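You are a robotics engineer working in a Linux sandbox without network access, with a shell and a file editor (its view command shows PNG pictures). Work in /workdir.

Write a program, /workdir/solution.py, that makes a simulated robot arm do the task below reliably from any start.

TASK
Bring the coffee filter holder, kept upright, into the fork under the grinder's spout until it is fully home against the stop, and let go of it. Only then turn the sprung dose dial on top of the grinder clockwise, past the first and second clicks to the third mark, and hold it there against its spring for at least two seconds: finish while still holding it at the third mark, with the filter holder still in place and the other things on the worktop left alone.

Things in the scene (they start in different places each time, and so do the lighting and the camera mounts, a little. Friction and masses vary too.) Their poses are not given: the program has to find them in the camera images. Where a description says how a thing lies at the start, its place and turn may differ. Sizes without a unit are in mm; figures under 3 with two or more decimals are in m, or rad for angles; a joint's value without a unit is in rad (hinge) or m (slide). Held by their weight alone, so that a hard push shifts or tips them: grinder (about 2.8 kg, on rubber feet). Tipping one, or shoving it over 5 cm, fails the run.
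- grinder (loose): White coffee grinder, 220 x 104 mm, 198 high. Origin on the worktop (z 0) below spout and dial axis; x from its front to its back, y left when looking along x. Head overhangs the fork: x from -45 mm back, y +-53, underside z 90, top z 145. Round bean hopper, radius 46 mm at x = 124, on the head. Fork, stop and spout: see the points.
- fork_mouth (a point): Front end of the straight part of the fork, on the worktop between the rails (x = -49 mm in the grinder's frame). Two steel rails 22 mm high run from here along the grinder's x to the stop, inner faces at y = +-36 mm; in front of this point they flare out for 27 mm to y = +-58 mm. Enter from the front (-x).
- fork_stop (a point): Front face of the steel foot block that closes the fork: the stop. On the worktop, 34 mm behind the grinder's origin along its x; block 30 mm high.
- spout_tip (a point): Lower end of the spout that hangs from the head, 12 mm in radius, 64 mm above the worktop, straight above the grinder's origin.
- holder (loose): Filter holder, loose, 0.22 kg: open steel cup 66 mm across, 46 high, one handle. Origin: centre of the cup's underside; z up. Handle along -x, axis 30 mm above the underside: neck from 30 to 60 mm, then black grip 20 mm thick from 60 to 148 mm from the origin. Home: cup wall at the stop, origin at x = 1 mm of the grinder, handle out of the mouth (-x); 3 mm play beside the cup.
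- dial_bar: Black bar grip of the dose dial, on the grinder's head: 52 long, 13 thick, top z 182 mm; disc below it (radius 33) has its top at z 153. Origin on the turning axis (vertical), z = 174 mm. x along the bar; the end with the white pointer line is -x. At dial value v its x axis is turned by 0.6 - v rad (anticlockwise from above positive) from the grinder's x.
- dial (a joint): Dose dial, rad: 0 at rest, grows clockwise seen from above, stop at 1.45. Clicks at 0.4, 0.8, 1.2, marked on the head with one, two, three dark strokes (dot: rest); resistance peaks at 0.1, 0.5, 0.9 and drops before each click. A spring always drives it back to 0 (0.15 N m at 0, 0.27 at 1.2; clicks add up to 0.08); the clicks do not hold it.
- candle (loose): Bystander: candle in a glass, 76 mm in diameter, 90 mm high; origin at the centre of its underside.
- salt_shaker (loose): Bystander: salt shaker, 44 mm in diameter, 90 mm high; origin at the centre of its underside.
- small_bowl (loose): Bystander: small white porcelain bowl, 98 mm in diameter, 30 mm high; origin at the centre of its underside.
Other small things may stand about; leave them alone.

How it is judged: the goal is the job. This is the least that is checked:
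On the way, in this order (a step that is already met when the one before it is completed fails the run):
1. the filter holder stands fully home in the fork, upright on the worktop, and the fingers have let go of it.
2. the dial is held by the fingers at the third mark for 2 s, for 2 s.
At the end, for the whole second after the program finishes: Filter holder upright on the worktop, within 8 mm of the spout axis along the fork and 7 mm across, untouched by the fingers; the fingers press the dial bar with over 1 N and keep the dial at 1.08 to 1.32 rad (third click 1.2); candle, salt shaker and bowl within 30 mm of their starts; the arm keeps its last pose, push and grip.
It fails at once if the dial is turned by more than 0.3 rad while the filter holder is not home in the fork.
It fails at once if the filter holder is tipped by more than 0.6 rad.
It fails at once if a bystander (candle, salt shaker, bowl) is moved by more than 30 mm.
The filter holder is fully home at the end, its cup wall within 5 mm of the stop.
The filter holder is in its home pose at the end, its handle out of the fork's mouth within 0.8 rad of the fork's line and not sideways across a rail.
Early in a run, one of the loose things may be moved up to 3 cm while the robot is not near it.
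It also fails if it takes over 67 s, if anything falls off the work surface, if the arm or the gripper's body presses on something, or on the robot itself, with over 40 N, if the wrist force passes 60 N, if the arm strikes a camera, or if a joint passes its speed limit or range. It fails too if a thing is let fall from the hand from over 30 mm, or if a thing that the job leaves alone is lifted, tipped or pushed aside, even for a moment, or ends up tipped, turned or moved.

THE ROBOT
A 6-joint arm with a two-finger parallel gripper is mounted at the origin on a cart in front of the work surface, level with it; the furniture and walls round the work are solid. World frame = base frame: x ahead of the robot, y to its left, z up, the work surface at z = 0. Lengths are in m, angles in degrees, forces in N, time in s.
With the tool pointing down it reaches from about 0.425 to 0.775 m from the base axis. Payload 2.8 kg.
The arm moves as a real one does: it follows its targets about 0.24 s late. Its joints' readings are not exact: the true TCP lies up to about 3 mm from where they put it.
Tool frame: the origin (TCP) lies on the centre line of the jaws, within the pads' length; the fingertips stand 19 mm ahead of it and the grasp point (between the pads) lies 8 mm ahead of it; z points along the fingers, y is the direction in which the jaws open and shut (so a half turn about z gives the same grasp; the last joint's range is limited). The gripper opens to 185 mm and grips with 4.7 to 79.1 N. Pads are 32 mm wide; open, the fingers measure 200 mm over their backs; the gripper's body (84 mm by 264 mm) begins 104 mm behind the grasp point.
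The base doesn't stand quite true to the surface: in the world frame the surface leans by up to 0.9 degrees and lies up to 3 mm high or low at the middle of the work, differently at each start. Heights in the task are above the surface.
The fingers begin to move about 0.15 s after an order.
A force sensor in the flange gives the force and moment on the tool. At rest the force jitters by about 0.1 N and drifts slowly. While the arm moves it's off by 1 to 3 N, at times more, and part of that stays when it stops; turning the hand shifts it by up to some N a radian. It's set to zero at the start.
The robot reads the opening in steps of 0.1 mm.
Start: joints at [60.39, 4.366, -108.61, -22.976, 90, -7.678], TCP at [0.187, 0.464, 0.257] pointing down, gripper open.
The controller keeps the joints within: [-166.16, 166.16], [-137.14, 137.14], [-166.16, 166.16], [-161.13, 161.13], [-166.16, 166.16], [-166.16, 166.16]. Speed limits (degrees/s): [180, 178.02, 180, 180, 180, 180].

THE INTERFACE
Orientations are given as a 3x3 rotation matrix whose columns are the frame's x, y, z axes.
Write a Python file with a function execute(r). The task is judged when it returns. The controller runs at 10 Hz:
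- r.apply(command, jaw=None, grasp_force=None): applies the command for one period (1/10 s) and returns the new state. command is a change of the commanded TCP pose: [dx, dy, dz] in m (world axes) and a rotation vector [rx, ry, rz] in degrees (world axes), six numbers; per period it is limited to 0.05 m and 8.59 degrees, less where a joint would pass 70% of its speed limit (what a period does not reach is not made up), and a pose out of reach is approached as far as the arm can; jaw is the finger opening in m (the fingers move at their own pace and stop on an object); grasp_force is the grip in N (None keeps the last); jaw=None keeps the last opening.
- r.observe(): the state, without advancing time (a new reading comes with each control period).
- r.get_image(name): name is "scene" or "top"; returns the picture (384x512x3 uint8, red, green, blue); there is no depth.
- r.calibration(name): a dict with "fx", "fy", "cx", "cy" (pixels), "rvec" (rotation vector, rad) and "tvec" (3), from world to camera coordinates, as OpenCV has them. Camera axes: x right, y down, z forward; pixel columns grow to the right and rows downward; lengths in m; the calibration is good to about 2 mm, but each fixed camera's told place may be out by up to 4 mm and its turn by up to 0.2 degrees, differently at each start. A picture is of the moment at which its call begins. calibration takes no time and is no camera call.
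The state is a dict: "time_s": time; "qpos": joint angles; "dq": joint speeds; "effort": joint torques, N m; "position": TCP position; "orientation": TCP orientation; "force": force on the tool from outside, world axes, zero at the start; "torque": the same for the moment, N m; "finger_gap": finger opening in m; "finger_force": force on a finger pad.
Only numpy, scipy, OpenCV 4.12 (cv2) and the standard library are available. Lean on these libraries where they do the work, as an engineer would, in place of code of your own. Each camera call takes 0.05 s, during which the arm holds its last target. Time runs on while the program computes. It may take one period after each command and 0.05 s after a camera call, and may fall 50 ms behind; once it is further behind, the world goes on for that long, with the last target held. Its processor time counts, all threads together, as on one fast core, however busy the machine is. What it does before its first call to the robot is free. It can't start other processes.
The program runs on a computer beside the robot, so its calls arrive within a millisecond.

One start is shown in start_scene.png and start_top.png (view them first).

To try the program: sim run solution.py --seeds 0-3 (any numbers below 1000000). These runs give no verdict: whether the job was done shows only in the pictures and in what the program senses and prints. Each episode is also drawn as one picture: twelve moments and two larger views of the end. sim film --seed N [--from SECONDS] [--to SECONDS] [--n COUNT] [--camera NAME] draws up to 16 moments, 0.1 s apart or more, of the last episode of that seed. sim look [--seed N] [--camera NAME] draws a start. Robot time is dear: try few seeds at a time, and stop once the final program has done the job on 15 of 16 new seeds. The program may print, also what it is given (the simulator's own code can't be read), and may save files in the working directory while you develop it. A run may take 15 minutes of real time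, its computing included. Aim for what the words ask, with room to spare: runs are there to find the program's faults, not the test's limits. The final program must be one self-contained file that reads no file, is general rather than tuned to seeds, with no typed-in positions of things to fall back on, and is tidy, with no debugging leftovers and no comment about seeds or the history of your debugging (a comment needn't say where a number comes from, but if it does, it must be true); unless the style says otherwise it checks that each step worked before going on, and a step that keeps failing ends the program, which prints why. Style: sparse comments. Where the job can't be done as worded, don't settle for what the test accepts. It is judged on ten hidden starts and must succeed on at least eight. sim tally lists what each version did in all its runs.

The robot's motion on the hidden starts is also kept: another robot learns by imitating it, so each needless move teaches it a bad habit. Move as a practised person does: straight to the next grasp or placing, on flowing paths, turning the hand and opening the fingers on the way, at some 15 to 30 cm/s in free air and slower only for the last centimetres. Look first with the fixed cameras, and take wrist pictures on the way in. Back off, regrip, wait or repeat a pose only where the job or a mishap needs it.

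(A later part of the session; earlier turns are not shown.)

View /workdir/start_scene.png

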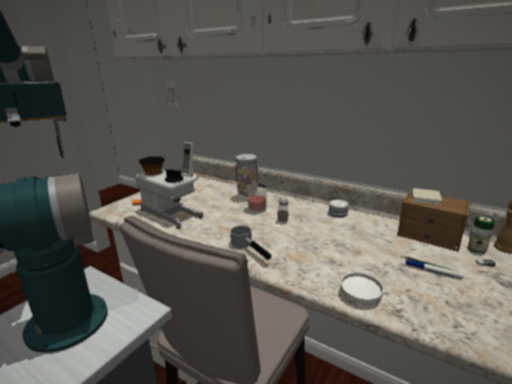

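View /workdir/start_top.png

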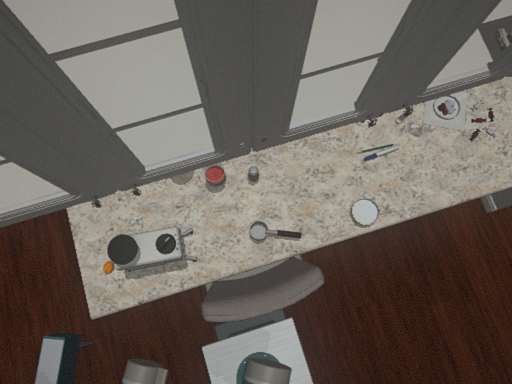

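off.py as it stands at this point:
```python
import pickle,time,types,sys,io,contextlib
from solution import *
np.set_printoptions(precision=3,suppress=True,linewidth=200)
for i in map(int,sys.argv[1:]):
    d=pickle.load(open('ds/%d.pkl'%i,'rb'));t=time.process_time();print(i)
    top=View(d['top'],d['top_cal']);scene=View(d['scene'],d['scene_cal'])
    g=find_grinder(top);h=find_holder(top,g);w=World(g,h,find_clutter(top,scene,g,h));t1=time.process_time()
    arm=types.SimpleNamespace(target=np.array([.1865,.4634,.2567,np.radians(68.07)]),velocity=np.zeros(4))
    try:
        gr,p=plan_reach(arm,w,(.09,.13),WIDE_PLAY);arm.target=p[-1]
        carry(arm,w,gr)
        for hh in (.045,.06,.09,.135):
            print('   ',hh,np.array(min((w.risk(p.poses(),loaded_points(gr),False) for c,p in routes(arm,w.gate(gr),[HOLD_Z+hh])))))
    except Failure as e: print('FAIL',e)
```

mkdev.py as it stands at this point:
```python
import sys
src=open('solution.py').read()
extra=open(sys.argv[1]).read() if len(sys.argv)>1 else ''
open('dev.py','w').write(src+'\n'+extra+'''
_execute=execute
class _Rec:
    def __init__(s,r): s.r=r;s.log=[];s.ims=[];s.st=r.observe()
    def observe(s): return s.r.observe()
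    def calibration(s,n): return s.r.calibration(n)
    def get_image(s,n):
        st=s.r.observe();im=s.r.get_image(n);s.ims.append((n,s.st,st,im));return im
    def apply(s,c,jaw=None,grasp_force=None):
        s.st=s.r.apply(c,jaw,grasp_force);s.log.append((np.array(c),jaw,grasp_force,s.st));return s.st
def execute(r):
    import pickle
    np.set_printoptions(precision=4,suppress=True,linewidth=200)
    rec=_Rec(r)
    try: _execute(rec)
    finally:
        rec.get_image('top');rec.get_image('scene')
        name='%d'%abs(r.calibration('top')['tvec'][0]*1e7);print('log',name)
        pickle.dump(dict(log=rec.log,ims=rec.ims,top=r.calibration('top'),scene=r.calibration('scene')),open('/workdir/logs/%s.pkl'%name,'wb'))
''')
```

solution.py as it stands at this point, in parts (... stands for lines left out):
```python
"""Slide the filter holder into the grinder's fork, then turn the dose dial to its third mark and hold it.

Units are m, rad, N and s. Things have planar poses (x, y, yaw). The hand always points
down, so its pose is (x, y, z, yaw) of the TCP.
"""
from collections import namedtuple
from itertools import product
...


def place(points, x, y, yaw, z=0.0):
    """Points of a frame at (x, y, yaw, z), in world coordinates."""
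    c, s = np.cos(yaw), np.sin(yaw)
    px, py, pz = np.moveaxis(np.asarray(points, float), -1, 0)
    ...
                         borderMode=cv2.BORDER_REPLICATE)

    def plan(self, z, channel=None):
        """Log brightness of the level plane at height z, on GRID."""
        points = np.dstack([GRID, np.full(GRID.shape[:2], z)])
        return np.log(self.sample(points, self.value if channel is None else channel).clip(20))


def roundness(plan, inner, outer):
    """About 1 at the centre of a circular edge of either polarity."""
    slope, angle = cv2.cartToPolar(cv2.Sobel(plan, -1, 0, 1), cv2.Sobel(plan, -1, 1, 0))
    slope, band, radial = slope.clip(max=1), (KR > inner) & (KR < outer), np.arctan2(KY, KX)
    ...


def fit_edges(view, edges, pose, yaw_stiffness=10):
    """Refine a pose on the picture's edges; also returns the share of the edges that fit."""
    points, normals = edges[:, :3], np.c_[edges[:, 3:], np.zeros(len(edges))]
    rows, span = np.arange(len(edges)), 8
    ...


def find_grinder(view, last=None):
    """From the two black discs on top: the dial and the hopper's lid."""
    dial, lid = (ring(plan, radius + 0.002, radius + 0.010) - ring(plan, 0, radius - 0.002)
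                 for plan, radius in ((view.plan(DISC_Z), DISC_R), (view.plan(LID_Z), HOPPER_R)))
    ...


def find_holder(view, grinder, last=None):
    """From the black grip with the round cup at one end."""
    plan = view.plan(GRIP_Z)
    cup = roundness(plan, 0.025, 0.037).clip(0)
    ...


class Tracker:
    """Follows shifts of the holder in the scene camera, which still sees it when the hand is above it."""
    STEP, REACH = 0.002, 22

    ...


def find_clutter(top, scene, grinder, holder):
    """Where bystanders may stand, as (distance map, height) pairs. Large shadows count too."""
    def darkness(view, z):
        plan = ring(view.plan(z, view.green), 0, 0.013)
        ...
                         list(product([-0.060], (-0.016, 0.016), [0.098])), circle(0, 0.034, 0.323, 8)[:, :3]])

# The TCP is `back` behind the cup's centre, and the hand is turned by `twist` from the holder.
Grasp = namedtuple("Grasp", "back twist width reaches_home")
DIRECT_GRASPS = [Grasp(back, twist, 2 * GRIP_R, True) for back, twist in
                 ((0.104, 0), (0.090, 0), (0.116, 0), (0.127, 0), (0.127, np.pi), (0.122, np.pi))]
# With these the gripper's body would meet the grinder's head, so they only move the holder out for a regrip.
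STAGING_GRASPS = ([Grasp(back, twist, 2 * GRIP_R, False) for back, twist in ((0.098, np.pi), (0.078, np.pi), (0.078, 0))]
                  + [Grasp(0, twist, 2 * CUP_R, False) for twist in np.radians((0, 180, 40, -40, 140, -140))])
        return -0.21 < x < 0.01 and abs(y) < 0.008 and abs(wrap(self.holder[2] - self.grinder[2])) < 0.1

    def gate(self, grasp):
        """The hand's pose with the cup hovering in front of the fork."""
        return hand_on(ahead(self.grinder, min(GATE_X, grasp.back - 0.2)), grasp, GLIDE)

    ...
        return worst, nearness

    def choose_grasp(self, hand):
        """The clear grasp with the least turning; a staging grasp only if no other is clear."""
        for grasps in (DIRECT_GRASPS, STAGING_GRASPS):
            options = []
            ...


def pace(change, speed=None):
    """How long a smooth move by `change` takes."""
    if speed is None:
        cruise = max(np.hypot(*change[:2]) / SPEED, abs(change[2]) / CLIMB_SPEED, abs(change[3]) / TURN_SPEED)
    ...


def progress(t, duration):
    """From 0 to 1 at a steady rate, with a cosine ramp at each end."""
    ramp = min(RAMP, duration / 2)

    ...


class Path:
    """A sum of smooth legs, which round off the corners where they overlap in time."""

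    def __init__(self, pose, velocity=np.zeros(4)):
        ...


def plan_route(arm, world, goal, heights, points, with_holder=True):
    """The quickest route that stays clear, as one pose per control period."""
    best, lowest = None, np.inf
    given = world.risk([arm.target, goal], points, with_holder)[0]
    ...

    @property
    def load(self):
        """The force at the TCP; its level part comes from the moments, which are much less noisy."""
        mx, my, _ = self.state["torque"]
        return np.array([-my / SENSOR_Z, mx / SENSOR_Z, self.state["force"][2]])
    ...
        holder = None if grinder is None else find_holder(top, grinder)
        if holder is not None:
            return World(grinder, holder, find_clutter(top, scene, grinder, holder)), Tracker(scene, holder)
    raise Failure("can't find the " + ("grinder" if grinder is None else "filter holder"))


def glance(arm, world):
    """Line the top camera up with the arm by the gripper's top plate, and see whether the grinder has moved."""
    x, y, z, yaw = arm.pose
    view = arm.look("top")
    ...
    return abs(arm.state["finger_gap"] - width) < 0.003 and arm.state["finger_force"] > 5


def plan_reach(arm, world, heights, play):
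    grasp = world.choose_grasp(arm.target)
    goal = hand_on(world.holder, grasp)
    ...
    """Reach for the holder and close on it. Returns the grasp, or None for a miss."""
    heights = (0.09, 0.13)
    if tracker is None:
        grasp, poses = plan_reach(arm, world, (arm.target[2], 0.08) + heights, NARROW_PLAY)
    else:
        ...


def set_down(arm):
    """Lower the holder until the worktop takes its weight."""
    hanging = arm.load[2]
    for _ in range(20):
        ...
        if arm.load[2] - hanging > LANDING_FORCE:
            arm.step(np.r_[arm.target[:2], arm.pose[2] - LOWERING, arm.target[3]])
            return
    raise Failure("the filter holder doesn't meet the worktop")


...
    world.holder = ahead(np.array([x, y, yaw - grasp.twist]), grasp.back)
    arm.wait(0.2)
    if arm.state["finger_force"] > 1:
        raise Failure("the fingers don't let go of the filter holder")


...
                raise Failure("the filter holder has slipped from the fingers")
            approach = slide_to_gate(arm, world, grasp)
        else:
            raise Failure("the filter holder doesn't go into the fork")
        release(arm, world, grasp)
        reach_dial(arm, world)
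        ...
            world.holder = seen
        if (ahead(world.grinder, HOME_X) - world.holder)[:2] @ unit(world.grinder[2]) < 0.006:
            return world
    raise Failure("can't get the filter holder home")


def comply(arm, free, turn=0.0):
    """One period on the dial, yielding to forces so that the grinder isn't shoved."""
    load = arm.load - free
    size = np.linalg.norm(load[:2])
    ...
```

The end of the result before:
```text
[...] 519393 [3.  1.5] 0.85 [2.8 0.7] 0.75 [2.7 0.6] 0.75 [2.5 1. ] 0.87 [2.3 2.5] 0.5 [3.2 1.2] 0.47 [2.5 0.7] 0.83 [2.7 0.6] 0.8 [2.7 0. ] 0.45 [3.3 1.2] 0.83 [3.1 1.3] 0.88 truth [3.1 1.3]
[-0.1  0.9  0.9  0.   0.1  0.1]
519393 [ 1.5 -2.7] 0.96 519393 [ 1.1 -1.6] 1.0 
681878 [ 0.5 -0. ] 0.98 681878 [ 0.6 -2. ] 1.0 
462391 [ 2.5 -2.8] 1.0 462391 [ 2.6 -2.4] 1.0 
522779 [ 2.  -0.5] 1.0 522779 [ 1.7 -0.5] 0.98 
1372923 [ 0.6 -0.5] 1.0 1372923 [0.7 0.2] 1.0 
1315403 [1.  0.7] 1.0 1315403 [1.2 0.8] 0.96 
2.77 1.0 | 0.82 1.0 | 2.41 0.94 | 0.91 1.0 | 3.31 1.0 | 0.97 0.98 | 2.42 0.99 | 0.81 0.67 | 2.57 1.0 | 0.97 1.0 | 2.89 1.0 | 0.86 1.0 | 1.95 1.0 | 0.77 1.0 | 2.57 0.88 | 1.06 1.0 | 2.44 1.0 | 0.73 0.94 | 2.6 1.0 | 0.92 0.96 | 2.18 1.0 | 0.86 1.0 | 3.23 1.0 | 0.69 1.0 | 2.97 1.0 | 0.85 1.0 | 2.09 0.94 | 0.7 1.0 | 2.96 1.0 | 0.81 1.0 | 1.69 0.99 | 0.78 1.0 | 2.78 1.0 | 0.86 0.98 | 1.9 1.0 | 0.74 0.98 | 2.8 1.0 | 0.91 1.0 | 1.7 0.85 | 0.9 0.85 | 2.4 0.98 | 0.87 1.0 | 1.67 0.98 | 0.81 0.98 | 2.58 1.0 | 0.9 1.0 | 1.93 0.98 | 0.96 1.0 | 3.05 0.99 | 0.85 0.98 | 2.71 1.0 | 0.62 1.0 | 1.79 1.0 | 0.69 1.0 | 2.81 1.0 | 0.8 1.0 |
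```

```bash
cd /workdir; cp solution.py old1.py; cat > solution.py <<'E'
"""Slide the filter holder into the grinder's fork, then turn the dose dial to its third mark and hold it.

Units are m, rad, N and s. Things have planar poses (x, y, yaw). The hand always points
down, so its pose is (x, y, z, yaw) of the TCP.
"""
from collections import namedtuple
from itertools import product

import cv2
import numpy as np
from scipy.optimize import least_squares

cv2.setNumThreads(1)

HOPPER_X, HOPPER_R, LID_Z = 0.124, 0.046, 0.195
DISC_R, DISC_Z = 0.0315, 0.150
DIAL_REST, DIAL_TURN, BAR_WIDTH = 0.6, 1.2, 0.013
CUP_R, CUP_H = 0.033, 0.046
GRIP_NEAR, GRIP_FAR, GRIP_R, GRIP_Z = 0.063, 0.145, 0.010, 0.030
HOME_X, GATE_X = 0.001, -0.125  # the cup along the fork: at the stop, and clear of the rails

TIP, PLATE_Z, SENSOR_Z = 0.019, 0.207, 0.230  # from the TCP: fingertips, gripper's top plate, force sensor
ARM_OFFSET, MIN_REACH, WRIST_RANGE = 0.0668, 0.385, np.radians(160)
HOLD_Z, DIAL_Z = 0.035, 0.183  # TCP heights on the holder and on the dial bar
GLIDE_Z = 0.008  # the cup's height above the worktop on its way into the fork
WIDE_PLAY, NARROW_PLAY = 0.072, 0.030  # how much wider than the grasped part the fingers open
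MARGIN = 0.012

DT, RAMP, BRAKING = 0.1, 0.5, 0.3
SPEED, CLIMB_SPEED, TURN_SPEED = 0.28, 0.22, np.radians(78)
GLIDE_SPEED, CREEP_SPEED, DIAL_SPEED = 0.12, 0.010, np.radians(42)
LOWERING = 0.0012  # per period
HOLDER_GRIP, DIAL_GRIP, STOP_FORCE, LANDING_FORCE = 60, 18, 3.0, 3.0
HOLD_TIME = 2.8


class Failure(Exception):
    pass


def unit(yaw):
    return np.stack([np.cos(yaw), np.sin(yaw)], -1)


def wrap(angle):
    return (angle + np.pi) % (2 * np.pi) - np.pi


def place(points, x, y, yaw, z=0.0):
    """Points of a frame at (x, y, yaw, z), in world coordinates."""
    c, s = np.cos(yaw), np.sin(yaw)
    px, py, pz = np.moveaxis(np.asarray(points, float), -1, 0)
    return np.stack(np.broadcast_arrays(x + c * px - s * py, y + s * px + c * py, z + pz), -1)


def ahead(pose, distance):
    return np.r_[pose[:2] + distance * unit(pose[2]), pose[2]]


def relative(pose, frame):
    return np.r_[place((*(pose - frame)[:2], 0), 0, 0, -frame[2])[:2], wrap(pose[2] - frame[2])]


# ---------------------------------------------------------------- seeing

CELL = 0.004
GRID = np.stack(np.meshgrid(np.arange(0.24, 0.78, CELL), np.arange(-0.64, 0.56, CELL), indexing="ij"), -1)
KX, KY = np.meshgrid(*[np.arange(-14, 15) * CELL] * 2, indexing="ij")
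KR = np.hypot(KX, KY)


class View:
    def __init__(self, image, cal, offset=(0.0, 0.0)):
        self.cal, self.offset = cal, offset
        self.rot = cv2.Rodrigues(np.asarray(cal["rvec"], float))[0]
        self.green = image[..., 1].astype(np.float32)
        self.value = image.max(axis=2).astype(np.float32)

    def sample(self, points, channel=None):
        q = (points + (*self.offset, 0)) @ self.rot.T + self.cal["tvec"]
        u = self.cal["fx"] * q[..., 0] / q[..., 2] + self.cal["cx"]
        v = self.cal["fy"] * q[..., 1] / q[..., 2] + self.cal["cy"]
        return cv2.remap(self.value if channel is None else channel, u.astype(np.float32), v.astype(np.float32),
                         cv2.INTER_CUBIC, borderMode=cv2.BORDER_REPLICATE)

    def plan(self, z, channel=None):
        """Log brightness of the level plane at height z, on GRID."""
        return np.log(self.sample(np.dstack([GRID, np.full(GRID.shape[:2], z)]), channel).clip(20))


def mean_over(plan, mask, weights=1.0):
    kernel = (weights * mask / mask.sum()).astype(np.float32)
    return cv2.filter2D(plan, -1, kernel, borderType=cv2.BORDER_REPLICATE)


def ring(plan, inner, outer):
    return mean_over(plan, (KR >= inner) & (KR < outer))


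def shifted(plan, offset):
    dx, dy = np.round(offset / CELL)
    return cv2.warpAffine(plan, np.float32([[1, 0, -dy], [0, 1, -dx]]), plan.shape[::-1], flags=cv2.INTER_NEAREST)


def within(pose, radius):
    return np.linalg.norm(GRID - pose[:2], axis=2) < radius


def roundness(plan, inner, outer):
    """About 1 at the centre of a circular edge of either polarity."""
    slope, angle = cv2.cartToPolar(cv2.Sobel(plan, -1, 0, 1), cv2.Sobel(plan, -1, 1, 0))
    slope, band, radial = slope.clip(max=1), (KR > inner) & (KR < outer), np.arctan2(KY, KX)
    return 1.5 * sum(mean_over(slope * f(2 * angle), band, f(2 * radial)) for f in (np.cos, np.sin))


def best_pose(score, allowed, yaws=np.radians(np.arange(0, 360, 7.5))):
    peaks = [cv2.minMaxLoc(score(yaw) * allowed) for yaw in yaws]
    k = np.argmax([peak[1] for peak in peaks])
    _, match, _, cell = peaks[k]
    return np.r_[GRID[cell[::-1]], yaws[k]], match


def circle(x, radius, z, count):
    normals = unit(np.linspace(0, 2 * np.pi, count, endpoint=False))
    return np.c_[normals * radius + (x, 0), np.full(count, z), normals]


def edge(start, end, z, normal, count):
    return np.c_[np.linspace(start, end, count), np.tile((z, *normal), (count, 1))]


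# Outlines as the top camera sees them. Rows are (x, y, z, nx, ny), the normal pointing from dark to bright.
GRINDER_EDGES = np.vstack([circle(0, DISC_R, DISC_Z, 44), circle(HOPPER_X, 0.045, LID_Z, 44)])
HOLDER_EDGES = np.vstack(
    [edge((-0.067, side * 0.009), (-0.141, side * 0.009), GRIP_Z, (0, side), 18) for side in (1, -1)]
    + [edge((-x, -0.004), (-x, 0.004), GRIP_Z, (side, 0), 6) for x, side in ((GRIP_NEAR, 1), (GRIP_FAR, -1))])
PLATE_EDGES = np.vstack(
    [edge((side * 0.023, end * 0.06), (side * 0.023, end * 0.12), 0, (-side, 0), 10)
     for side, end in product((1, -1), (1, -1))]
    + [edge((-0.017, end * 0.127), (0.017, end * 0.127), 0, (0, -end), 10) for end in (1, -1)])


def fit_edges(view, edges, pose, yaw_stiffness=10):
    """Refine a pose on the picture's edges; also returns the share of the edges that fit."""
    points, normals = edges[:, :3], np.c_[edges[:, 3:], np.zeros(len(edges))]
    rows, span = np.arange(len(edges)), 8
    for reach in (0.014, 0.010, 0.006):
        steps = np.arange(-reach, reach, 0.0005)
        lines = place(points[:, None] + normals[:, None] * steps[:, None], *pose)
        profile = view.sample(lines)
        profile = np.log(profile.clip(max(np.percentile(profile, 15), 0) + 6) + 10)
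        rise = profile[:, span:] - profile[:, :-span]
        peak = rise.argmax(axis=1)
        found = (peak > 0) & (peak < rise.shape[1] - 1) & (rise[rows, peak] > 0.15)
        seen, across = lines[rows, peak + span // 2][found], place(normals[found], 0, 0, pose[2])

        def misfit_mm(change):
            return 1000 * ((place(points[found], *(pose + change)) - seen) * across).sum(axis=1)

        fit = least_squares(lambda change: np.r_[misfit_mm(change), change * (10, 10, yaw_stiffness)], np.zeros(3),
                            loss="soft_l1", f_scale=0.7, x_scale=(0.003, 0.003, 0.03), ftol=1e-4)
        share = np.sum(abs(misfit_mm(fit.x)) < 2) / len(edges)
        pose = pose + fit.x
    return pose, share


def find_grinder(view, last=None):
    """From the two black discs on top: the dial and the hopper's lid."""
    dial, lid = (ring(plan, radius + 0.002, radius + 0.010) - ring(plan, 0, radius - 0.002)
                 for plan, radius in ((view.plan(DISC_Z), DISC_R), (view.plan(LID_Z), HOPPER_R)))

    def score(yaw):
        return dial + shifted(lid, HOPPER_X * unit(yaw))

    if last is None:
        pose, match = best_pose(score, True)
    else:
        pose, match = best_pose(score, within(last, 0.05), last[2] + np.radians(np.arange(-20, 21, 5)))
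    pose, share = fit_edges(view, GRINDER_EDGES, pose)
    return pose if match > 1.0 and share > 0.7 else None


def find_holder(view, grinder):
    """From the black grip with the round cup at one end."""
    plan = view.plan(GRIP_Z)
    cup = roundness(plan, 0.025, 0.037).clip(0)

    def score(yaw):
        c, s = unit(yaw)
        strip = mean_over(plan, (abs(KX * c + KY * s) < 0.038) & (abs(KY * c - KX * s) < 0.006))
        side = 0.019 * unit(yaw + np.pi / 2)
        grip = np.minimum(shifted(strip, side), shifted(strip, -side)) - strip
        return cup * np.tanh(shifted(grip, -(GRIP_NEAR + GRIP_FAR) / 2 * unit(yaw)))

    pose, match = best_pose(score, ~within(grinder, 0.06))
    under_head = np.linalg.norm(place(HOLDER_EDGES[:, :3], *pose)[:, :2] - grinder[:2], axis=1) < 0.07
    pose, share = max((fit_edges(view, HOLDER_EDGES[~under_head], ahead(pose, slide)) for slide in (0, -0.01, 0.01)),
                      key=lambda fit: fit[1])
    return pose if match > 0.25 and share > 0.55 else None


def find_holder_in_fork(view, grinder):
    """From the grip alone; None if too little of it is in view."""
    fits = [fit_edges(view, HOLDER_EDGES, ahead(grinder, HOME_X - gap)) for gap in (0, 0.015, 0.030)]
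    pose, share = max(fits, key=lambda fit: fit[1] - 5 * np.linalg.norm((fit[0] - grinder)[:2]))
    return pose if share > 0.7 else None


def find_clutter(top, scene, grinder, holder):
    """Where bystanders may stand, as (distance map, height) pairs. Large shadows count too."""
    def darkness(view, z):
        plan = ring(view.plan(z, view.green), 0, 0.013)
        return np.percentile(plan[35:100], 65) - plan

    known = within(grinder, 0.13) | within(ahead(grinder, HOPPER_X), 0.10) | within(holder, 0.06)
    handle = within(ahead(holder, -0.08), 0.04) | within(ahead(holder, -0.13), 0.04)
    tall = (np.minimum(darkness(scene, 0.012), darkness(scene, 0.036)) > 0.27) & (darkness(top, 0.035) > 0.11)
    tall &= ~known & ~handle & (GRID[..., 0] > 0.38)
    tall = cv2.morphologyEx(tall.astype(np.uint8), cv2.MORPH_OPEN, np.ones((3, 3))) > 0
    _, match, _, cell = cv2.minMaxLoc(roundness(top.plan(0.025), 0.044, 0.054) * ~known)
    bowl = within(GRID[cell[::-1]], 0.05) & (match > 0.25)
    return [(CELL * cv2.distanceTransform((~mask).astype(np.uint8), cv2.DIST_L2, 3), height)
            for mask, height in ((tall, 0.090), (bowl, 0.030))]


class Tracker:
    """Follows shifts of the holder in the scene camera, which still sees it when the hand is above it."""
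    STEP, REACH = 0.002, 22

    def __init__(self, view, holder):
        x, y = np.meshgrid(np.arange(-0.21, 0.10, self.STEP), np.arange(-0.10, 0.10, self.STEP), indexing="ij")
        self.yaw, self.points = holder[2], place(np.dstack([x, y, np.full(x.shape, GRIP_Z)]), *holder)
        outline = (np.hypot(x, y) < 0.048) | ((abs(x + 0.08) < 0.078) & (abs(y) < 0.022))
        inner = slice(self.REACH, -self.REACH)
        self.template = (self.edges(view) * outline[..., None])[inner, inner]
        self.cell = np.array([self.REACH, self.REACH])

    def edges(self, view):
        patch = cv2.GaussianBlur(np.log(view.sample(self.points).clip(20)), (0, 0), 1)
        return np.tanh(np.dstack([cv2.Sobel(patch, -1, 0, 1), cv2.Sobel(patch, -1, 1, 0)]) / 2)

    def shift(self, view):
        """The holder's change of pose since the last call, or None."""
        match = cv2.matchTemplate(self.edges(view), self.template, cv2.TM_CCORR) / np.sum(self.template ** 2)
        cell = np.array(np.unravel_index(match.argmax(), match.shape))
        change = (cell - self.cell) * self.STEP
        if np.linalg.norm(change) < 0.005 or match.max() < max(0.4, 1.1 * match[tuple(self.cell)]):
            return None
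        self.cell = cell
        return place((*change, 0), 0, 0, self.yaw)


# ---------------------------------------------------------------- planning

# Upright prisms with rounded corners: centre x, y, half length, half width, corner radius, bottom, top.
GRINDER_SOLIDS = np.array([(0.065, 0, 0.110, 0.053, 0, 0.090, 0.145), (0.105, 0, 0.071, 0.053, 0, 0, 0.090),
                           (-0.022, 0.051, 0.056, 0.015, 0, 0, 0.022), (-0.022, -0.051, 0.056, 0.015, 0, 0, 0.022),
                           (0, 0, 0, 0, 0.033, 0.145, 0.153), (HOPPER_X, 0, 0, 0, HOPPER_R, 0.145, 0.198)])
BAR_SOLIDS = np.array([(0, 0, 0.026, BAR_WIDTH / 2, 0, 0.153, 0.182)])
HOLDER_SOLIDS = np.array([(0, 0, 0, 0, CUP_R, 0, CUP_H), (-0.085, 0, 0.053, 0, GRIP_R, 0.020, 0.040)])
# Keep-out zones of the room: chair back, wall cabinets, their two pairs of knobs.
ROOM_SOLIDS = np.array([(0.23, -0.09, 0.05, 0.21, 0, -0.5, 0.118), (0.87, 0, 0.30, 1.0, 0, 0.54, 1.5),
                        (0.56, 0.17, 0.025, 0.06, 0, 0.55, 0.60), (0.56, -0.48, 0.025, 0.06, 0, 0.55, 0.60)])
HOLDER_POINTS = np.vstack([circle(0, CUP_R, z, 8)[:, :3] for z in (0, CUP_H)]
                          + [list(product((-0.06, -0.09, -0.12, -0.15), [0], (0.02, 0.04)))])
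# The underside of the gripper's body, the bracket on its -x side, and the top of the wrist.
BODY_POINTS = np.vstack([list(product((-0.025, 0.025), np.linspace(-0.132, 0.132, 12), [0.103])),
                         list(product([-0.060], (-0.016, 0.016), [0.098])), circle(0, 0.034, 0.323, 8)[:, :3]])

# The TCP is `back` behind the cup's centre, and the hand is turned by `twist` from the holder.
Grasp = namedtuple("Grasp", "back twist width reaches_home")
DIRECT_GRASPS = [Grasp(back, twist, 2 * GRIP_R, True) for back, twist in
                 ((0.104, 0), (0.090, 0), (0.116, 0), (0.127, 0), (0.127, np.pi), (0.122, np.pi))]
# With these the gripper's body would meet the grinder's head, so they only move the holder out for a regrip.
STAGING_GRASPS = ([Grasp(back, twist, 2 * GRIP_R, False) for back, twist in ((0.098, np.pi), (0.078, np.pi), (0.078, 0))]
                  + [Grasp(0, twist, 2 * CUP_R, False) for twist in np.radians((0, 180, 40, -40, 140, -140))])


def hand_points(jaw):
    fingers = product((-0.016, 0.016), (-jaw / 2 - 0.01, -jaw / 2, jaw / 2, jaw / 2 + 0.01), (-TIP, 0.02, 0.06))
    return np.vstack([BODY_POINTS, list(fingers)])


def loaded_points(grasp):
    holder = place(HOLDER_POINTS + (grasp.back, 0, 0), 0, 0, -grasp.twist, -HOLD_Z)
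    return np.vstack([hand_points(grasp.width), holder])


def base_angle(x, y):
    return np.arctan2(y, x) - np.arcsin(np.minimum(ARM_OFFSET / np.hypot(x, y), 1))


def hand_on(holder, grasp, lift=0.0):
    """The hand's pose on the holder, with the yaw unwrapped into the last joint's range."""
    x, y, yaw = ahead(holder, -grasp.back)
    base = base_angle(x, y)
    return np.array([x, y, HOLD_Z + lift, base + wrap(yaw + grasp.twist - base)])


class World:
    def __init__(self, grinder, holder, clutter):
        self.grinder, self.holder, self.clutter = grinder, holder, clutter

    def gate(self, grasp):
        """The hand's pose with the cup hovering in front of the fork."""
        return hand_on(ahead(self.grinder, min(GATE_X, grasp.back - 0.2)), grasp, GLIDE_Z)

    def risk(self, poses, points, with_holder=True):
        """How deep the points get into the margins of solids and arm limits, and a cost for nearing clutter."""
        x, y, z, yaw = np.atleast_2d(poses).T[:, :, None]
        cloud = place(points, x, y, yaw, z)
        bodies = [(ROOM_SOLIDS, np.zeros(3)), (GRINDER_SOLIDS, self.grinder),
                  (BAR_SOLIDS, self.grinder + (0, 0, DIAL_REST))]
        if with_holder:
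            bodies.append((HOLDER_SOLIDS, self.holder))
        depth = max(0, MIN_REACH - np.hypot(x, y).min(), abs(base_angle(x, y) - yaw).max() - WRIST_RANGE)
        for solids, pose in bodies:
            px, py, pz = place(cloud - (*pose[:2], 0), 0, 0, -pose[2]).reshape(-1, 3).T
            cx, cy, length, width, radius, bottom, top = solids.T[:, :, None]
            dx, dy = abs(px - cx) - length, abs(py - cy) - width
            side = np.hypot(dx.clip(0), dy.clip(0)) + np.maximum(dx, dy).clip(max=0) - radius
            depth = max(depth, MARGIN - np.maximum(side, np.maximum(bottom - pz, pz - top)).min())
        i, j = np.moveaxis(((cloud[..., :2] - GRID[0, 0]) / CELL).round().astype(int), -1, 0)
        i, j = i.clip(0, GRID.shape[0] - 1), j.clip(0, GRID.shape[1] - 1)
        nearness = sum(np.minimum(0.03 - distance[i, j], height + MARGIN - cloud[..., 2]).max(axis=1).clip(0).sum()
                       for distance, height in self.clutter)
        return depth, nearness

    def choose_grasp(self, hand):
        """The clear grasp with the least turning; a staging grasp only if no other is clear."""
        for grasps in (DIRECT_GRASPS, STAGING_GRASPS):
            options = []
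            for rank, grasp in enumerate(grasps):
                start, gate = hand_on(self.holder, grasp), self.gate(grasp)
                depth, nearness = self.risk(start, hand_points(grasp.width + NARROW_PLAY), with_holder=False)
                if depth + self.risk(gate, BODY_POINTS, with_holder=False)[0] == 0:
                    turning = abs(gate[3] - start[3]) + 0.3 * abs(start[3] - hand[3])
                    options.append((turning + 0.1 * rank + 100 * nearness + 3 * (grasp.back == 0), grasp))
            if options:
                return min(options)[1]
        raise Failure("there is no room to grasp the filter holder")


def pace(change, speed=SPEED):
    """How long a smooth move by `change` takes."""
    cruise = max(np.hypot(*change[:2]) / speed, abs(change[2]) / CLIMB_SPEED, abs(change[3]) / TURN_SPEED)
    return cruise + RAMP if cruise > RAMP else max(2 * np.sqrt(cruise * RAMP), DT)


def progress(t, duration):
    """From 0 to 1 at a steady rate, with a cosine ramp at each end."""
    ramp = min(RAMP, duration / 2)

    def run_up(t):
        u = np.clip(t, 0, ramp)
        return u / 2 - ramp / (2 * np.pi) * np.sin(np.pi * u / ramp) + np.clip(t - ramp, 0, None)

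    return (run_up(t) - run_up(t - duration + ramp)) / (duration - ramp)


class Path:
    """A sum of smooth legs, which round off the corners where they overlap in time."""

    def __init__(self, pose, velocity=np.zeros(4)):
        self.start = pose - velocity * BRAKING / 2
        self.end, self.legs, self.duration = self.start, [], 0.0
        if velocity.any():
            self.add(velocity * BRAKING, -BRAKING, 2 * BRAKING)

    def add(self, change, begin, duration=None, bow=0.0):
        """Add a leg whose middle is displaced by `bow`; returns the time at which it ends."""
        duration = duration or pace(change)
        self.legs.append((change, begin, duration, bow))
        self.end, self.duration = self.end + change, max(self.duration, begin + duration)
        return begin + duration

    def poses(self):
        t = DT * np.arange(1, np.ceil(self.duration / DT) + 1)[:, None]
        total = self.start
        for change, begin, duration, bow in self.legs:
            u = progress(t - begin, duration)
            total = total + u * change + 4 * u * (1 - u) * bow
        return total


def routes(arm, goal, heights):
    """Ways to the goal, with their costs: to a travel height, across, and down."""
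    for height, overlap, radius, stagger in product(heights, (0.5, 0.3, 0.1), (None, 0.42, 0.47), (0, 0.4, 0.8)):
        path = Path(arm.target, arm.velocity)
        climb = np.array([0, 0, height - path.end[2], 0])
        across, turn = (goal - path.end) * (1, 1, 0, 0), (goal - path.end) * (0, 0, 0, 1)
        middle = (path.end + goal) / 2 * (1, 1, 0, 0)
        bow = middle * (0 if radius is None else radius / np.linalg.norm(middle) - 1)
        duration = max(pace(turn), pace(across + 2 * bow), pace(across - 2 * bow))
        if climb[2] < 0:
            arrival = path.add(across + turn, 0, duration, bow)
            path.add(climb, max(0, arrival - overlap - pace(climb) + RAMP - stagger))
        else:
            begin = max(0, path.add(climb, 0) - overlap)
            path.add(across, begin, duration, bow)
            arrival = path.add(turn, begin + stagger, max(pace(turn), duration - stagger))
        path.add(goal - path.end, max(0, arrival - overlap))
        yield path.duration + 2 * np.linalg.norm(bow) + 0.1 * stagger + 2 * height, path


def plan_route(arm, world, goal, heights, points, with_holder=True):
    """The quickest route that stays clear, as one pose per control period."""
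    best, lowest = None, np.inf
    allowed = max(world.risk([arm.target, goal], points, with_holder)[0] + 0.001, MARGIN / 2)
    for cost, path in sorted(routes(arm, goal, heights), key=lambda route: route[0]):
        if cost >= lowest:
            break
        poses = path.poses()
        depth, nearness = world.risk(poses, points, with_holder)
        cost += 300 * depth + 15 * nearness
        if depth < allowed and cost < lowest and poses[:, 2].min() > HOLD_Z - 0.003:
            best, lowest = poses, cost
    if best is None:
        raise Failure("there is no clear path for the arm")
    return best


def plan_reach(arm, world, heights, play):
    """Choose a grasp, open the fingers for it, and return it with the route there."""
    grasp = world.choose_grasp(arm.target)
    goal = hand_on(world.holder, grasp)
    if any(world.risk(goal, hand_points(grasp.width + play))):
        play = NARROW_PLAY
    arm.jaw = grasp.width + play
    if arm.target[2] < CUP_H + TIP:
        arm.jaw = max(arm.jaw, arm.state["finger_gap"])
    return grasp, plan_route(arm, world, goal, heights, hand_points(arm.jaw))


def plan_slide(arm, world, grasp):
    """Just off the worktop, and straight back to the gate if the cup is past it."""
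    path = Path(arm.target)
    change = world.gate(grasp) - path.end
    path.add(change * (0, 0, 1, 0), 0, BRAKING)
    if change[:2] @ unit(world.grinder[2]) < 0:
        path.add(change * (1, 1, 0, 1), DT, pace(change, GLIDE_SPEED))
    return path.poses()


def plan_carry(arm, world, grasp):
    x, y, yaw = relative(world.holder, world.grinder)
    if grasp.reaches_home and x > -0.22 and abs(y) < 0.008 and abs(yaw) < 0.1:
        return plan_slide(arm, world, grasp)
    heights = HOLD_Z + np.array([0.045, 0.06, 0.09, 0.135])
    return plan_route(arm, world, world.gate(grasp), heights, loaded_points(grasp), with_holder=False)


# ---------------------------------------------------------------- acting

class Arm:
    def __init__(self, robot):
        self.robot, self.state = robot, robot.observe()
        self.start = self.target = self.pose
        self.velocity = np.zeros(4)
        self.jaw = self.grip = None
        self.camera_offset = None

    @property
    def pose(self):
        joints = np.radians(self.state["qpos"])
        return np.r_[self.state["position"], joints[0] - joints[5]]

    @property
    def load(self):
        """The force at the TCP; its level part comes from the moments, which are much less noisy."""
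        mx, my, _ = self.state["torque"]
        return np.array([-my / SENSOR_Z, mx / SENSOR_Z, self.state["force"][2]])

    def holds(self, width):
        return abs(self.state["finger_gap"] - width) < 0.0025 and self.state["finger_force"] > 5

    def step(self, target=None):
        change = np.zeros(4) if target is None else target - self.target
        change[3] = np.clip(change[3], -0.149, 0.149)
        self.state = self.robot.apply(np.r_[change[:3], 0, 0, np.degrees(change[3])], self.jaw, self.grip)
        self.target, self.velocity = self.target + change, change / DT

    def follow(self, poses):
        for pose in poses:
            self.step(pose)

    def wait(self, seconds):
        for _ in range(round(seconds / DT)):
            self.step()

    def look(self, camera):
        view = View(self.robot.get_image(camera), self.robot.calibration(camera))
        if camera == "top" and self.camera_offset is not None:
            view.offset = self.camera_offset
        return view


def survey(arm):
    for _ in range(3):
        top, scene = arm.look("top"), arm.look("scene")
        grinder = find_grinder(top)
        holder = None if grinder is None else find_holder(top, grinder)
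        if holder is not None:
            return World(grinder, holder, find_clutter(top, scene, grinder, holder)), Tracker(scene, holder)
    raise Failure("can't find the " + ("grinder" if grinder is None else "filter holder"))


def glance(arm, world):
    """Line the top camera up with the arm by the gripper's top plate, and see whether the grinder has moved."""
    x, y, z = arm.state["position"] - PLATE_Z * np.asarray(arm.state["orientation"])[:, 2]
    view = arm.look("top")
    plate, share = fit_edges(view, PLATE_EDGES + (0, 0, z, 0, 0), np.array([x, y, arm.pose[3]]), yaw_stiffness=3000)
    error = plate[:2] - (x, y)
    if share > 0.45 and np.linalg.norm(error) < 0.014:
        error *= 1.0 if arm.camera_offset is None else 0.5
        arm.camera_offset = view.offset = view.offset + error
        world.grinder, world.holder = world.grinder - (*error, 0), world.holder - (*error, 0)
    grinder = find_grinder(view, world.grinder)
    if grinder is not None:
        world.grinder = grinder


def pick(arm, world, tracker):
    """Reach for the holder, watching it if there is a tracker, and close on it. Returns the grasp, or None."""
    heights = (0.09, 0.13)
    if tracker is None:
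        grasp, poses = plan_reach(arm, world, (arm.target[2], *heights), NARROW_PLAY)
    else:
        grasp, poses = plan_reach(arm, world, heights, WIDE_PLAY)
    lined_up = tracker is None
    while len(poses):
        arm.step(poses[0])
        poses = poses[1:]
        if not lined_up and len(poses) <= 16:
            glance(arm, world)
            poses = poses + np.linspace(0, hand_on(world.holder, grasp) - poses[-1], len(poses))
            lined_up = True
        elif tracker is not None and len(poses) in (11, 4, 0):
            shift = tracker.shift(arm.look("scene"))
            if shift is not None:
                world.holder = world.holder + shift
                grasp, poses = plan_reach(arm, world, (arm.target[2], *heights), WIDE_PLAY)
    arm.jaw, arm.grip = 0.0, HOLDER_GRIP
    arm.wait(0.2)
    glance(arm, world)
    for _ in range(10):
        arm.step()
        if arm.holds(grasp.width):
            return grasp
    return None


def set_down(arm):
    """Lower the holder until the worktop takes its weight."""
    hanging = arm.load[2]
    for _ in range(25):
        arm.step(arm.target - (0, 0, LOWERING, 0))
        if arm.load[2] - hanging > LANDING_FORCE + 1:
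            arm.step(np.r_[arm.target[:2], arm.pose[2], arm.target[3]])
            return
    raise Failure("the filter holder doesn't meet the worktop")


def release(arm, world, grasp):
    arm.jaw = grasp.width + NARROW_PLAY
    arm.step()
    glance(arm, world)
    x, y, _, yaw = arm.pose
    world.holder = ahead(np.array([x, y, yaw - grasp.twist]), grasp.back)
    arm.wait(0.2)
    if arm.state["finger_force"] > 1:
        raise Failure("the fingers don't let go of the filter holder")


def insert(arm, world, grasp, approach):
    """Round off the approach into a glide along the fork. True once both the worktop and the stop are felt."""
    arm.follow(approach[:-2])
    glance(arm, world)
    forward, sideways = (np.r_[unit(world.grinder[2] + turn), 0, 0] for turn in (0, np.pi / 2))
    home = hand_on(ahead(world.grinder, HOME_X), grasp, GLIDE_Z)
    path = Path(approach[-1])
    travel = (home - path.end) @ forward
    correction = home - path.end - travel * forward
    path.add(correction, 0, max(RAMP, pace(correction)))
    glide, creep = (travel - 0.011) * forward, 0.045 * forward
    arrival = path.add(glide, min(20 * np.linalg.norm(correction[:2]), RAMP), pace(glide, GLIDE_SPEED))
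    path.add(creep, arrival - 0.8, pace(creep, CREEP_SPEED))
    poses = path.poses()
    poses[:2] += approach[-2:] - approach[-1]

    free, give = [], np.zeros(4)
    stop = ground = None
    for pose in poses:
        target = pose + give
        if stop is not None:
            target += ((stop - target) @ forward) * forward
        if ground is not None:
            target[2] = ground
        arm.step(target)
        if stop is not None and ground is not None:
            return arm.holds(grasp.width)
        remaining = (home - arm.pose) @ forward
        in_fork = remaining < 0.06
        if not in_fork or not free:
            free.append(arm.load)
        load = arm.load - np.median(free, axis=0)
        if stop is None and -load @ forward[:3] > (STOP_FORCE if remaining < 0.035 else 2 * STOP_FORCE):
            if remaining >= 0.035:
                return False
            stop = arm.pose
        if in_fork and ground is None:
            give[2] -= LOWERING
            if load[2] > LANDING_FORCE:
                ground = arm.pose[2] - 0.0005
            elif give[2] < -0.03:
                return False
        if in_fork and abs(load @ sideways[:3]) > 1.5:
            give += np.clip(0.0001 * load @ sideways[:3], -0.001, 0.001) * sideways
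    return False


def put_in_fork(arm, world, grasp):
    approach = plan_carry(arm, world, grasp)
    for _ in range(3):
        if insert(arm, world, grasp, approach):
            release(arm, world, grasp)
            return
        if not arm.holds(grasp.width):
            raise Failure("the filter holder has slipped in the fingers")
        print("The filter holder didn't seat; backing out.")
        approach = plan_slide(arm, world, grasp)
    raise Failure("the filter holder doesn't go into the fork")


def clear_view(arm, world):
    """Open the hand and take it out of the top camera's way."""
    arm.jaw = arm.state["finger_gap"] + NARROW_PLAY + 2 * GRIP_R
    arm.wait(0.4)
    goal = arm.start.copy()
    goal[3] = base_angle(*goal[:2]) + arm.target[3] - base_angle(*arm.target[:2])
    arm.follow(plan_route(arm, world, goal, (0.21, goal[2]), hand_points(arm.jaw), with_holder=False))
    arm.wait(0.3)


def reach_dial(arm, world):
    x, y, yaw = world.grinder
    bar = yaw + DIAL_REST
    middle = base_angle(x, y) + DIAL_TURN / 2
    yaws = [bar + k * np.pi for k in range(-3, 2) if abs(bar + k * np.pi - middle) < np.radians(165) - DIAL_TURN / 2]
    goal = np.array([x, y, DIAL_Z, min(yaws, key=lambda option: abs(option - arm.target[3]))])
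    arm.jaw = 2 * GRIP_R + NARROW_PLAY
    arm.follow(plan_route(arm, world, goal, (0.216, 0.209), hand_points(arm.jaw)))
    arm.step()


def load_holder(arm):
    """Ends with the holder home and the open fingers astride the dial bar, which leaves the holder's grip in view."""
    world, tracker = survey(arm)
    for _ in range(4):
        grasp, tracker = pick(arm, world, tracker), None
        if grasp is None:
            print("Missed the filter holder; looking again.")
            clear_view(arm, world)
            world, tracker = survey(arm)
        elif not grasp.reaches_home:
            print("The handle is awkwardly placed; moving the filter holder out to regrip.")
            arm.follow(plan_carry(arm, world, grasp))
            set_down(arm)
            release(arm, world, grasp)
        else:
            put_in_fork(arm, world, grasp)
            reach_dial(arm, world)
            seen = find_holder_in_fork(arm.look("top"), world.grinder)
            if seen is not None:
                world.holder = seen
            gap = HOME_X - relative(world.holder, world.grinder)[0]
            print(f"Stop felt; {'seen' if seen is not None else 'reckoned'} gap to it {1000 * gap:.1f} mm.")
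            if gap < 0.005:
                return world
    raise Failure("can't get the filter holder home")


def comply(arm, free, turn=0.0):
    """One period on the dial, yielding to forces so that the grinder isn't shoved."""
    load = arm.load - free
    size = np.linalg.norm(load[:2])
    level = load[:2] / max(size, 1e-6) * np.clip(0.00006 * (size - 1.5), 0, 0.0006)
    vertical = np.sign(load[2]) * np.clip(0.00004 * (abs(load[2]) - 4), 0, 0.0004)
    arm.step(arm.target + np.r_[level, vertical, turn])


def turn_and_hold(arm):
    """Close on the bar and turn it. True if it stayed at the third mark, pushing back, for the whole hold."""
    arm.jaw, arm.grip = 0.0, DIAL_GRIP
    arm.wait(0.2)
    free, slack = arm.load, arm.state["torque"][2]
    for _ in range(12):
        comply(arm, free)
        if arm.holds(BAR_WIDTH):
            break
    else:
        return False
    rest, duration = arm.target[3], DIAL_TURN / DIAL_SPEED + RAMP
    for share in np.diff(progress(np.arange(0, duration + 0.4, DT), duration)):
        comply(arm, free, -DIAL_TURN * share)
    for _ in range(round(HOLD_TIME / DT)):
        arm.step()
        turned, spring = rest - arm.pose[3], arm.state["torque"][2] - slack
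        if not (arm.holds(BAR_WIDTH) and abs(turned - DIAL_TURN) < 0.06 and spring > 0.08):
            return False
    print(f"Holding the dial at {turned:.2f} rad against {spring:.2f} N m.")
    return True


def work_dial(arm, world):
    if turn_and_hold(arm):
        return
    print("Lost the dial; looking again.")
    clear_view(arm, world)
    glance(arm, world)
    reach_dial(arm, world)
    if not turn_and_hold(arm):
        raise Failure("can't hold the dial at its third mark")


def execute(r):
    arm = Arm(r)
    try:
        work_dial(arm, load_holder(arm))
    except Failure as reason:
        print("Stopped:", reason)
E
cat > hooks.py <<'E'
def _wrapf(name,show):
    f=globals()[name]
    def g(*a,**k):
        r=f(*a,**k);show(r,*a);return r
    globals()[name]=g
_wrapf('plan_reach',lambda r,arm,w,*a:print(' reach t=%.2f'%arm.state['time_s'],tuple(np.round(r[0],3).tolist()),round(arm.jaw,3),'holder',w.holder*(1e3,1e3,57.3),len(r[1])))
_wrapf('plan_carry',lambda r,arm,w,*a:print(' carry t=%.2f'%arm.state['time_s'],len(r),r[:,2].max().round(3)))
_wrapf('glance',lambda r,arm,w:print(' glance t=%.2f'%arm.state['time_s'],None if arm.camera_offset is None else (arm.camera_offset*1e3).round(1),(w.grinder*(1e3,1e3,57.3)).round(1)))
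_wrapf('insert',lambda r,arm,w,g,a:print(' insert t=%.2f'%arm.state['time_s'],r,((arm.pose-hand_on(ahead(w.grinder,HOME_X),g))*1e3).round(1)))
E
cat > off.py <<'E'
import pickle,time,types,sys
from solution import *
np.set_printoptions(precision=3,suppress=True,linewidth=200)
for i in map(int,sys.argv[1:]):
    d=pickle.load(open('ds/%d.pkl'%i,'rb'));t=time.process_time()
    top=View(d['top'],d['top_cal']);scene=View(d['scene'],d['scene_cal'])
    g=find_grinder(top);h=find_holder(top,g);w=World(g,h,find_clutter(top,scene,g,h));t1=time.process_time()
    arm=types.SimpleNamespace(target=np.array([.1865,.4634,.2567,np.radians(68.07)]),velocity=np.zeros(4))
    try:
        gr,p=plan_reach(arm,w,(.09,.13),WIDE_PLAY);arm.target=p[-1]
        c=plan_carry(arm,w,gr);print(i,h,fit_edges(top,HOLDER_EDGES,h)[1].round(2),np.array(gr),arm.jaw,len(p),len(c),c[:,2].max().round(3),round(time.process_time()-t,2))
    except Failure as e: print('FAIL',e)
E
python3 off.py $(seq 0 27); python3 mkdev.py hooks.py; sim run dev.py --seeds 0,20,25,26
```

```text
FAIL there is no clear path for the arm
1 [ 0.4   -0.241  4.39 ] 1.0 [0.127 3.142 0.02  1.   ] 0.092 31 28 0.08 0.21
2 [ 0.484 -0.354  5.249] 0.98 [0.104 0.    0.02  1.   ] 0.092 36 28 0.08 0.2
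3 [ 0.486 -0.364  4.526] 0.98 [0.127 3.142 0.02  1.   ] 0.092 36 31 0.08 0.21
4 [ 0.411 -0.295  3.836] 1.0 [0.127 3.142 0.02  1.   ] 0.092 35 26 0.08 0.21
5 [ 0.435 -0.313  5.229] 1.0 [0.104 0.    0.02  1.   ] 0.092 35 26 0.08 0.21
6 [ 0.407 -0.309  3.393] 1.0 [0.127 3.142 0.02  1.   ] 0.092 38 22 0.08 0.21
7 [ 0.52  -0.231 -0.043] 1.0 [0.104 0.    0.02  1.   ] 0.092 35 19 0.08 0.21
8 [ 0.442 -0.273  0.345] 0.94 [0.104 0.    0.02  1.   ] 0.092 38 18 0.08 0.21
9 [ 0.444 -0.378  5.319] 0.98 [0.104 0.    0.02  1.   ] 0.092 37 27 0.08 0.21
10 [ 0.401 -0.307  2.099] 1.0 [0.122 3.142 0.02  1.   ] 0.05 43 19 0.08 0.25
11 [ 0.395 -0.256  2.729] 1.0 [0.122 3.142 0.02  1.   ] 0.05 38 18 0.08 0.23
12 [ 0.505 -0.238  5.461] 1.0 [0.104 0.    0.02  1.   ] 0.092 33 24 0.08 0.2
13 [ 0.457 -0.125  4.408] 1.0 [0.127 3.142 0.02  1.   ] 0.092 28 29 0.08 0.21
14 [ 0.446 -0.368  5.457] 1.0 [0.104 0.    0.02  1.   ] 0.092 37 26 0.08 0.21
15 [ 0.405 -0.297  4.732] 1.0 [0.104 0.    0.02  1.   ] 0.092 34 29 0.08 0.21
16 [ 0.426 -0.231  2.136] 1.0 [0.127 3.142 0.02  1.   ] 0.092 40 17 0.08 0.21
17 [ 0.478 -0.185  1.527] 0.98 [0.104 0.    0.02  1.   ] 0.092 37 14 0.08 0.21
18 [ 0.4   -0.231  1.505] 1.0 [0.104 0.    0.02  1.   ] 0.092 39 18 0.08 0.22
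19 [ 0.502 -0.365  5.342] 0.88 [0.104 0.    0.02  1.   ] 0.092 37 25 0.08 0.21
20 [ 0.388 -0.322  4.544] 1.0 [0.127 3.142 0.02  1.   ] 0.092 34 39 0.17 0.24
21 [ 0.437 -0.09   1.704] 0.96 [0.104 0.    0.02  1.   ] 0.092 33 10 0.072 0.21
22 [ 0.43  -0.085  1.848] 1.0 [0.104 0.    0.02  1.   ] 0.092 33 10 0.072 0.21
23 [ 0.522 -0.271  0.641] 1.0 [0.104 0.    0.02  1.   ] 0.092 39 15 0.08 0.21
24 [ 0.433 -0.176  4.536] 0.98 [0.122 3.142 0.02  1.   ] 0.092 33 30 0.08 0.23
25 [ 0.525 -0.236  1.74 ] 1.0 [0.127 0.    0.02  1.   ] 0.092 41 26 0.17 0.31
26 [ 0.497 -0.323  5.183] 1.0 [0.104 0.    0.02  1.   ] 0.092 35 36 0.17 0.26
27 [ 0.52  -0.235  1.563] 1.0 [0.104 0.    0.02  1.   ] 0.092 40 20 0.08 0.21
seed 0: ran (5.77 s, 0.23 s of it while the program computed)
  peaks (forces smoothed over 0.04 s; joint_speed as a share of its limit): {'wrist_N': 6.3, 'joint_speed': 0.29}
  printed:
     reach t=0.00 (0.0, 3.142, 0.066, 0.0) 0.138 holder [ 467.3858 -160.4645  267.5611] 32
     glance t=1.93 [3.  1.6] [469.2   7.3  77.6]
     glance t=3.92 [3.  1.2] [469.1   7.8  77.3]
    The handle is awkwardly placed; moving the filter holder out to regrip.
    Stopped: there is no clear path for the arm
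    log 519393
seed 20: ran (18.87 s, 0.23 s of it while the program computed)
  peaks (forces smoothed over 0.04 s; joint_speed as a share of its limit): {'wrist_N': 13.14, 'joint_speed': 0.33}
  printed:
     reach t=0.00 (0.104, 0.0, 0.02, 1.0) 0.092 holder [ 520.3976 -234.9681   89.4545] 40
     glance t=2.73 [-0.4 -3.2] [429.7 224.5  89.7]
     reach t=3.27 (0.104, 0.0, 0.02, 1.0) 0.092 holder [ 502.7378 -241.5834   89.4545] 12
     glance t=4.88 [-0.2 -3.7] [429.  224.9  89.3]
     carry t=5.33 20 0.08
     glance t=7.12 [-0.8 -3.2] [430.3 224.7  89.7]
     insert t=9.38 True [ 1.5 -4.  -3.  -1.9]
     glance t=9.47 [-0.8 -3.2] [429.8 224.6  89.4]
    Stop felt; seen gap to it 1.9 mm.
    Holding the dial at 1.20 rad against 0.37 N m.
    log 900523
seed 25: ran (19.92 s, 0.23 s of it while the program computed)
  peaks (forces smoothed over 0.04 s; joint_speed as a share of its limit): {'wrist_N': 13.23, 'joint_speed': 0.43}
  printed:
     reach t=0.00 (0.104, 0.0, 0.02, 1.0) 0.092 holder [ 496.9153 -322.7337  296.9255] 35
     glance t=2.23 [-4.2 -0. ] [430.1  36.1  85.5]
     glance t=4.22 [-3.5  0.3] [415.3  55.6  85.6]
     carry t=4.67 36 0.17
     glance t=8.07 [-2.8  0.8] [414.4  55.1  85.6]
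     insert t=10.43 True [ 1.  -0.9 -1.1 -1.3]
     glance t=10.53 [-3.5  0.4] [415.1  55.3  85.6]
    Stop felt; seen gap to it 1.2 mm.
    Holding the dial at 1.20 rad against 0.27 N m.
    log 595086
seed 26: ran (18.27 s, 0.23 s of it while the program computed)
  peaks (forces smoothed over 0.04 s; joint_speed as a share of its limit): {'wrist_N': 14.09, 'joint_speed': 0.33}
  printed:
     reach t=0.00 (0.104, 0.0, 0.02, 1.0) 0.092 holder [ 521.7225 -271.1969   36.6448] 39
     glance t=2.62 [-5.1  6.6] [465.1 -14.9  93.4]
     reach t=3.17 (0.104, 0.0, 0.02, 1.0) 0.092 holder [ 498.4271 -276.4682   36.6448] 12
     glance t=4.78 [-4.3  5.2] [464.3 -13.5  93.4]
     carry t=5.22 15 0.08
     glance t=6.53 [-4.2  4.4] [464.4 -12.7  93.4]
     insert t=8.78 True [ 0.9 -1.5 -0.7 -0.8]
     glance t=8.88 [-4.   3.9] [464.1 -12.1  93.4]
    Stop felt; seen gap to it 1.8 mm.
    Holding the dial at 1.20 rad against 0.24 N m.
    log 28883
seed 0 drawn, picture: /workdir/pics/film_40_0.png
seed 20 drawn, picture: /workdir/pics/film_40_20.png
seed 25 drawn, picture: /workdir/pics/film_40_25.png
seed 26 drawn, picture: /workdir/pics/film_40_26.png
4 run
```

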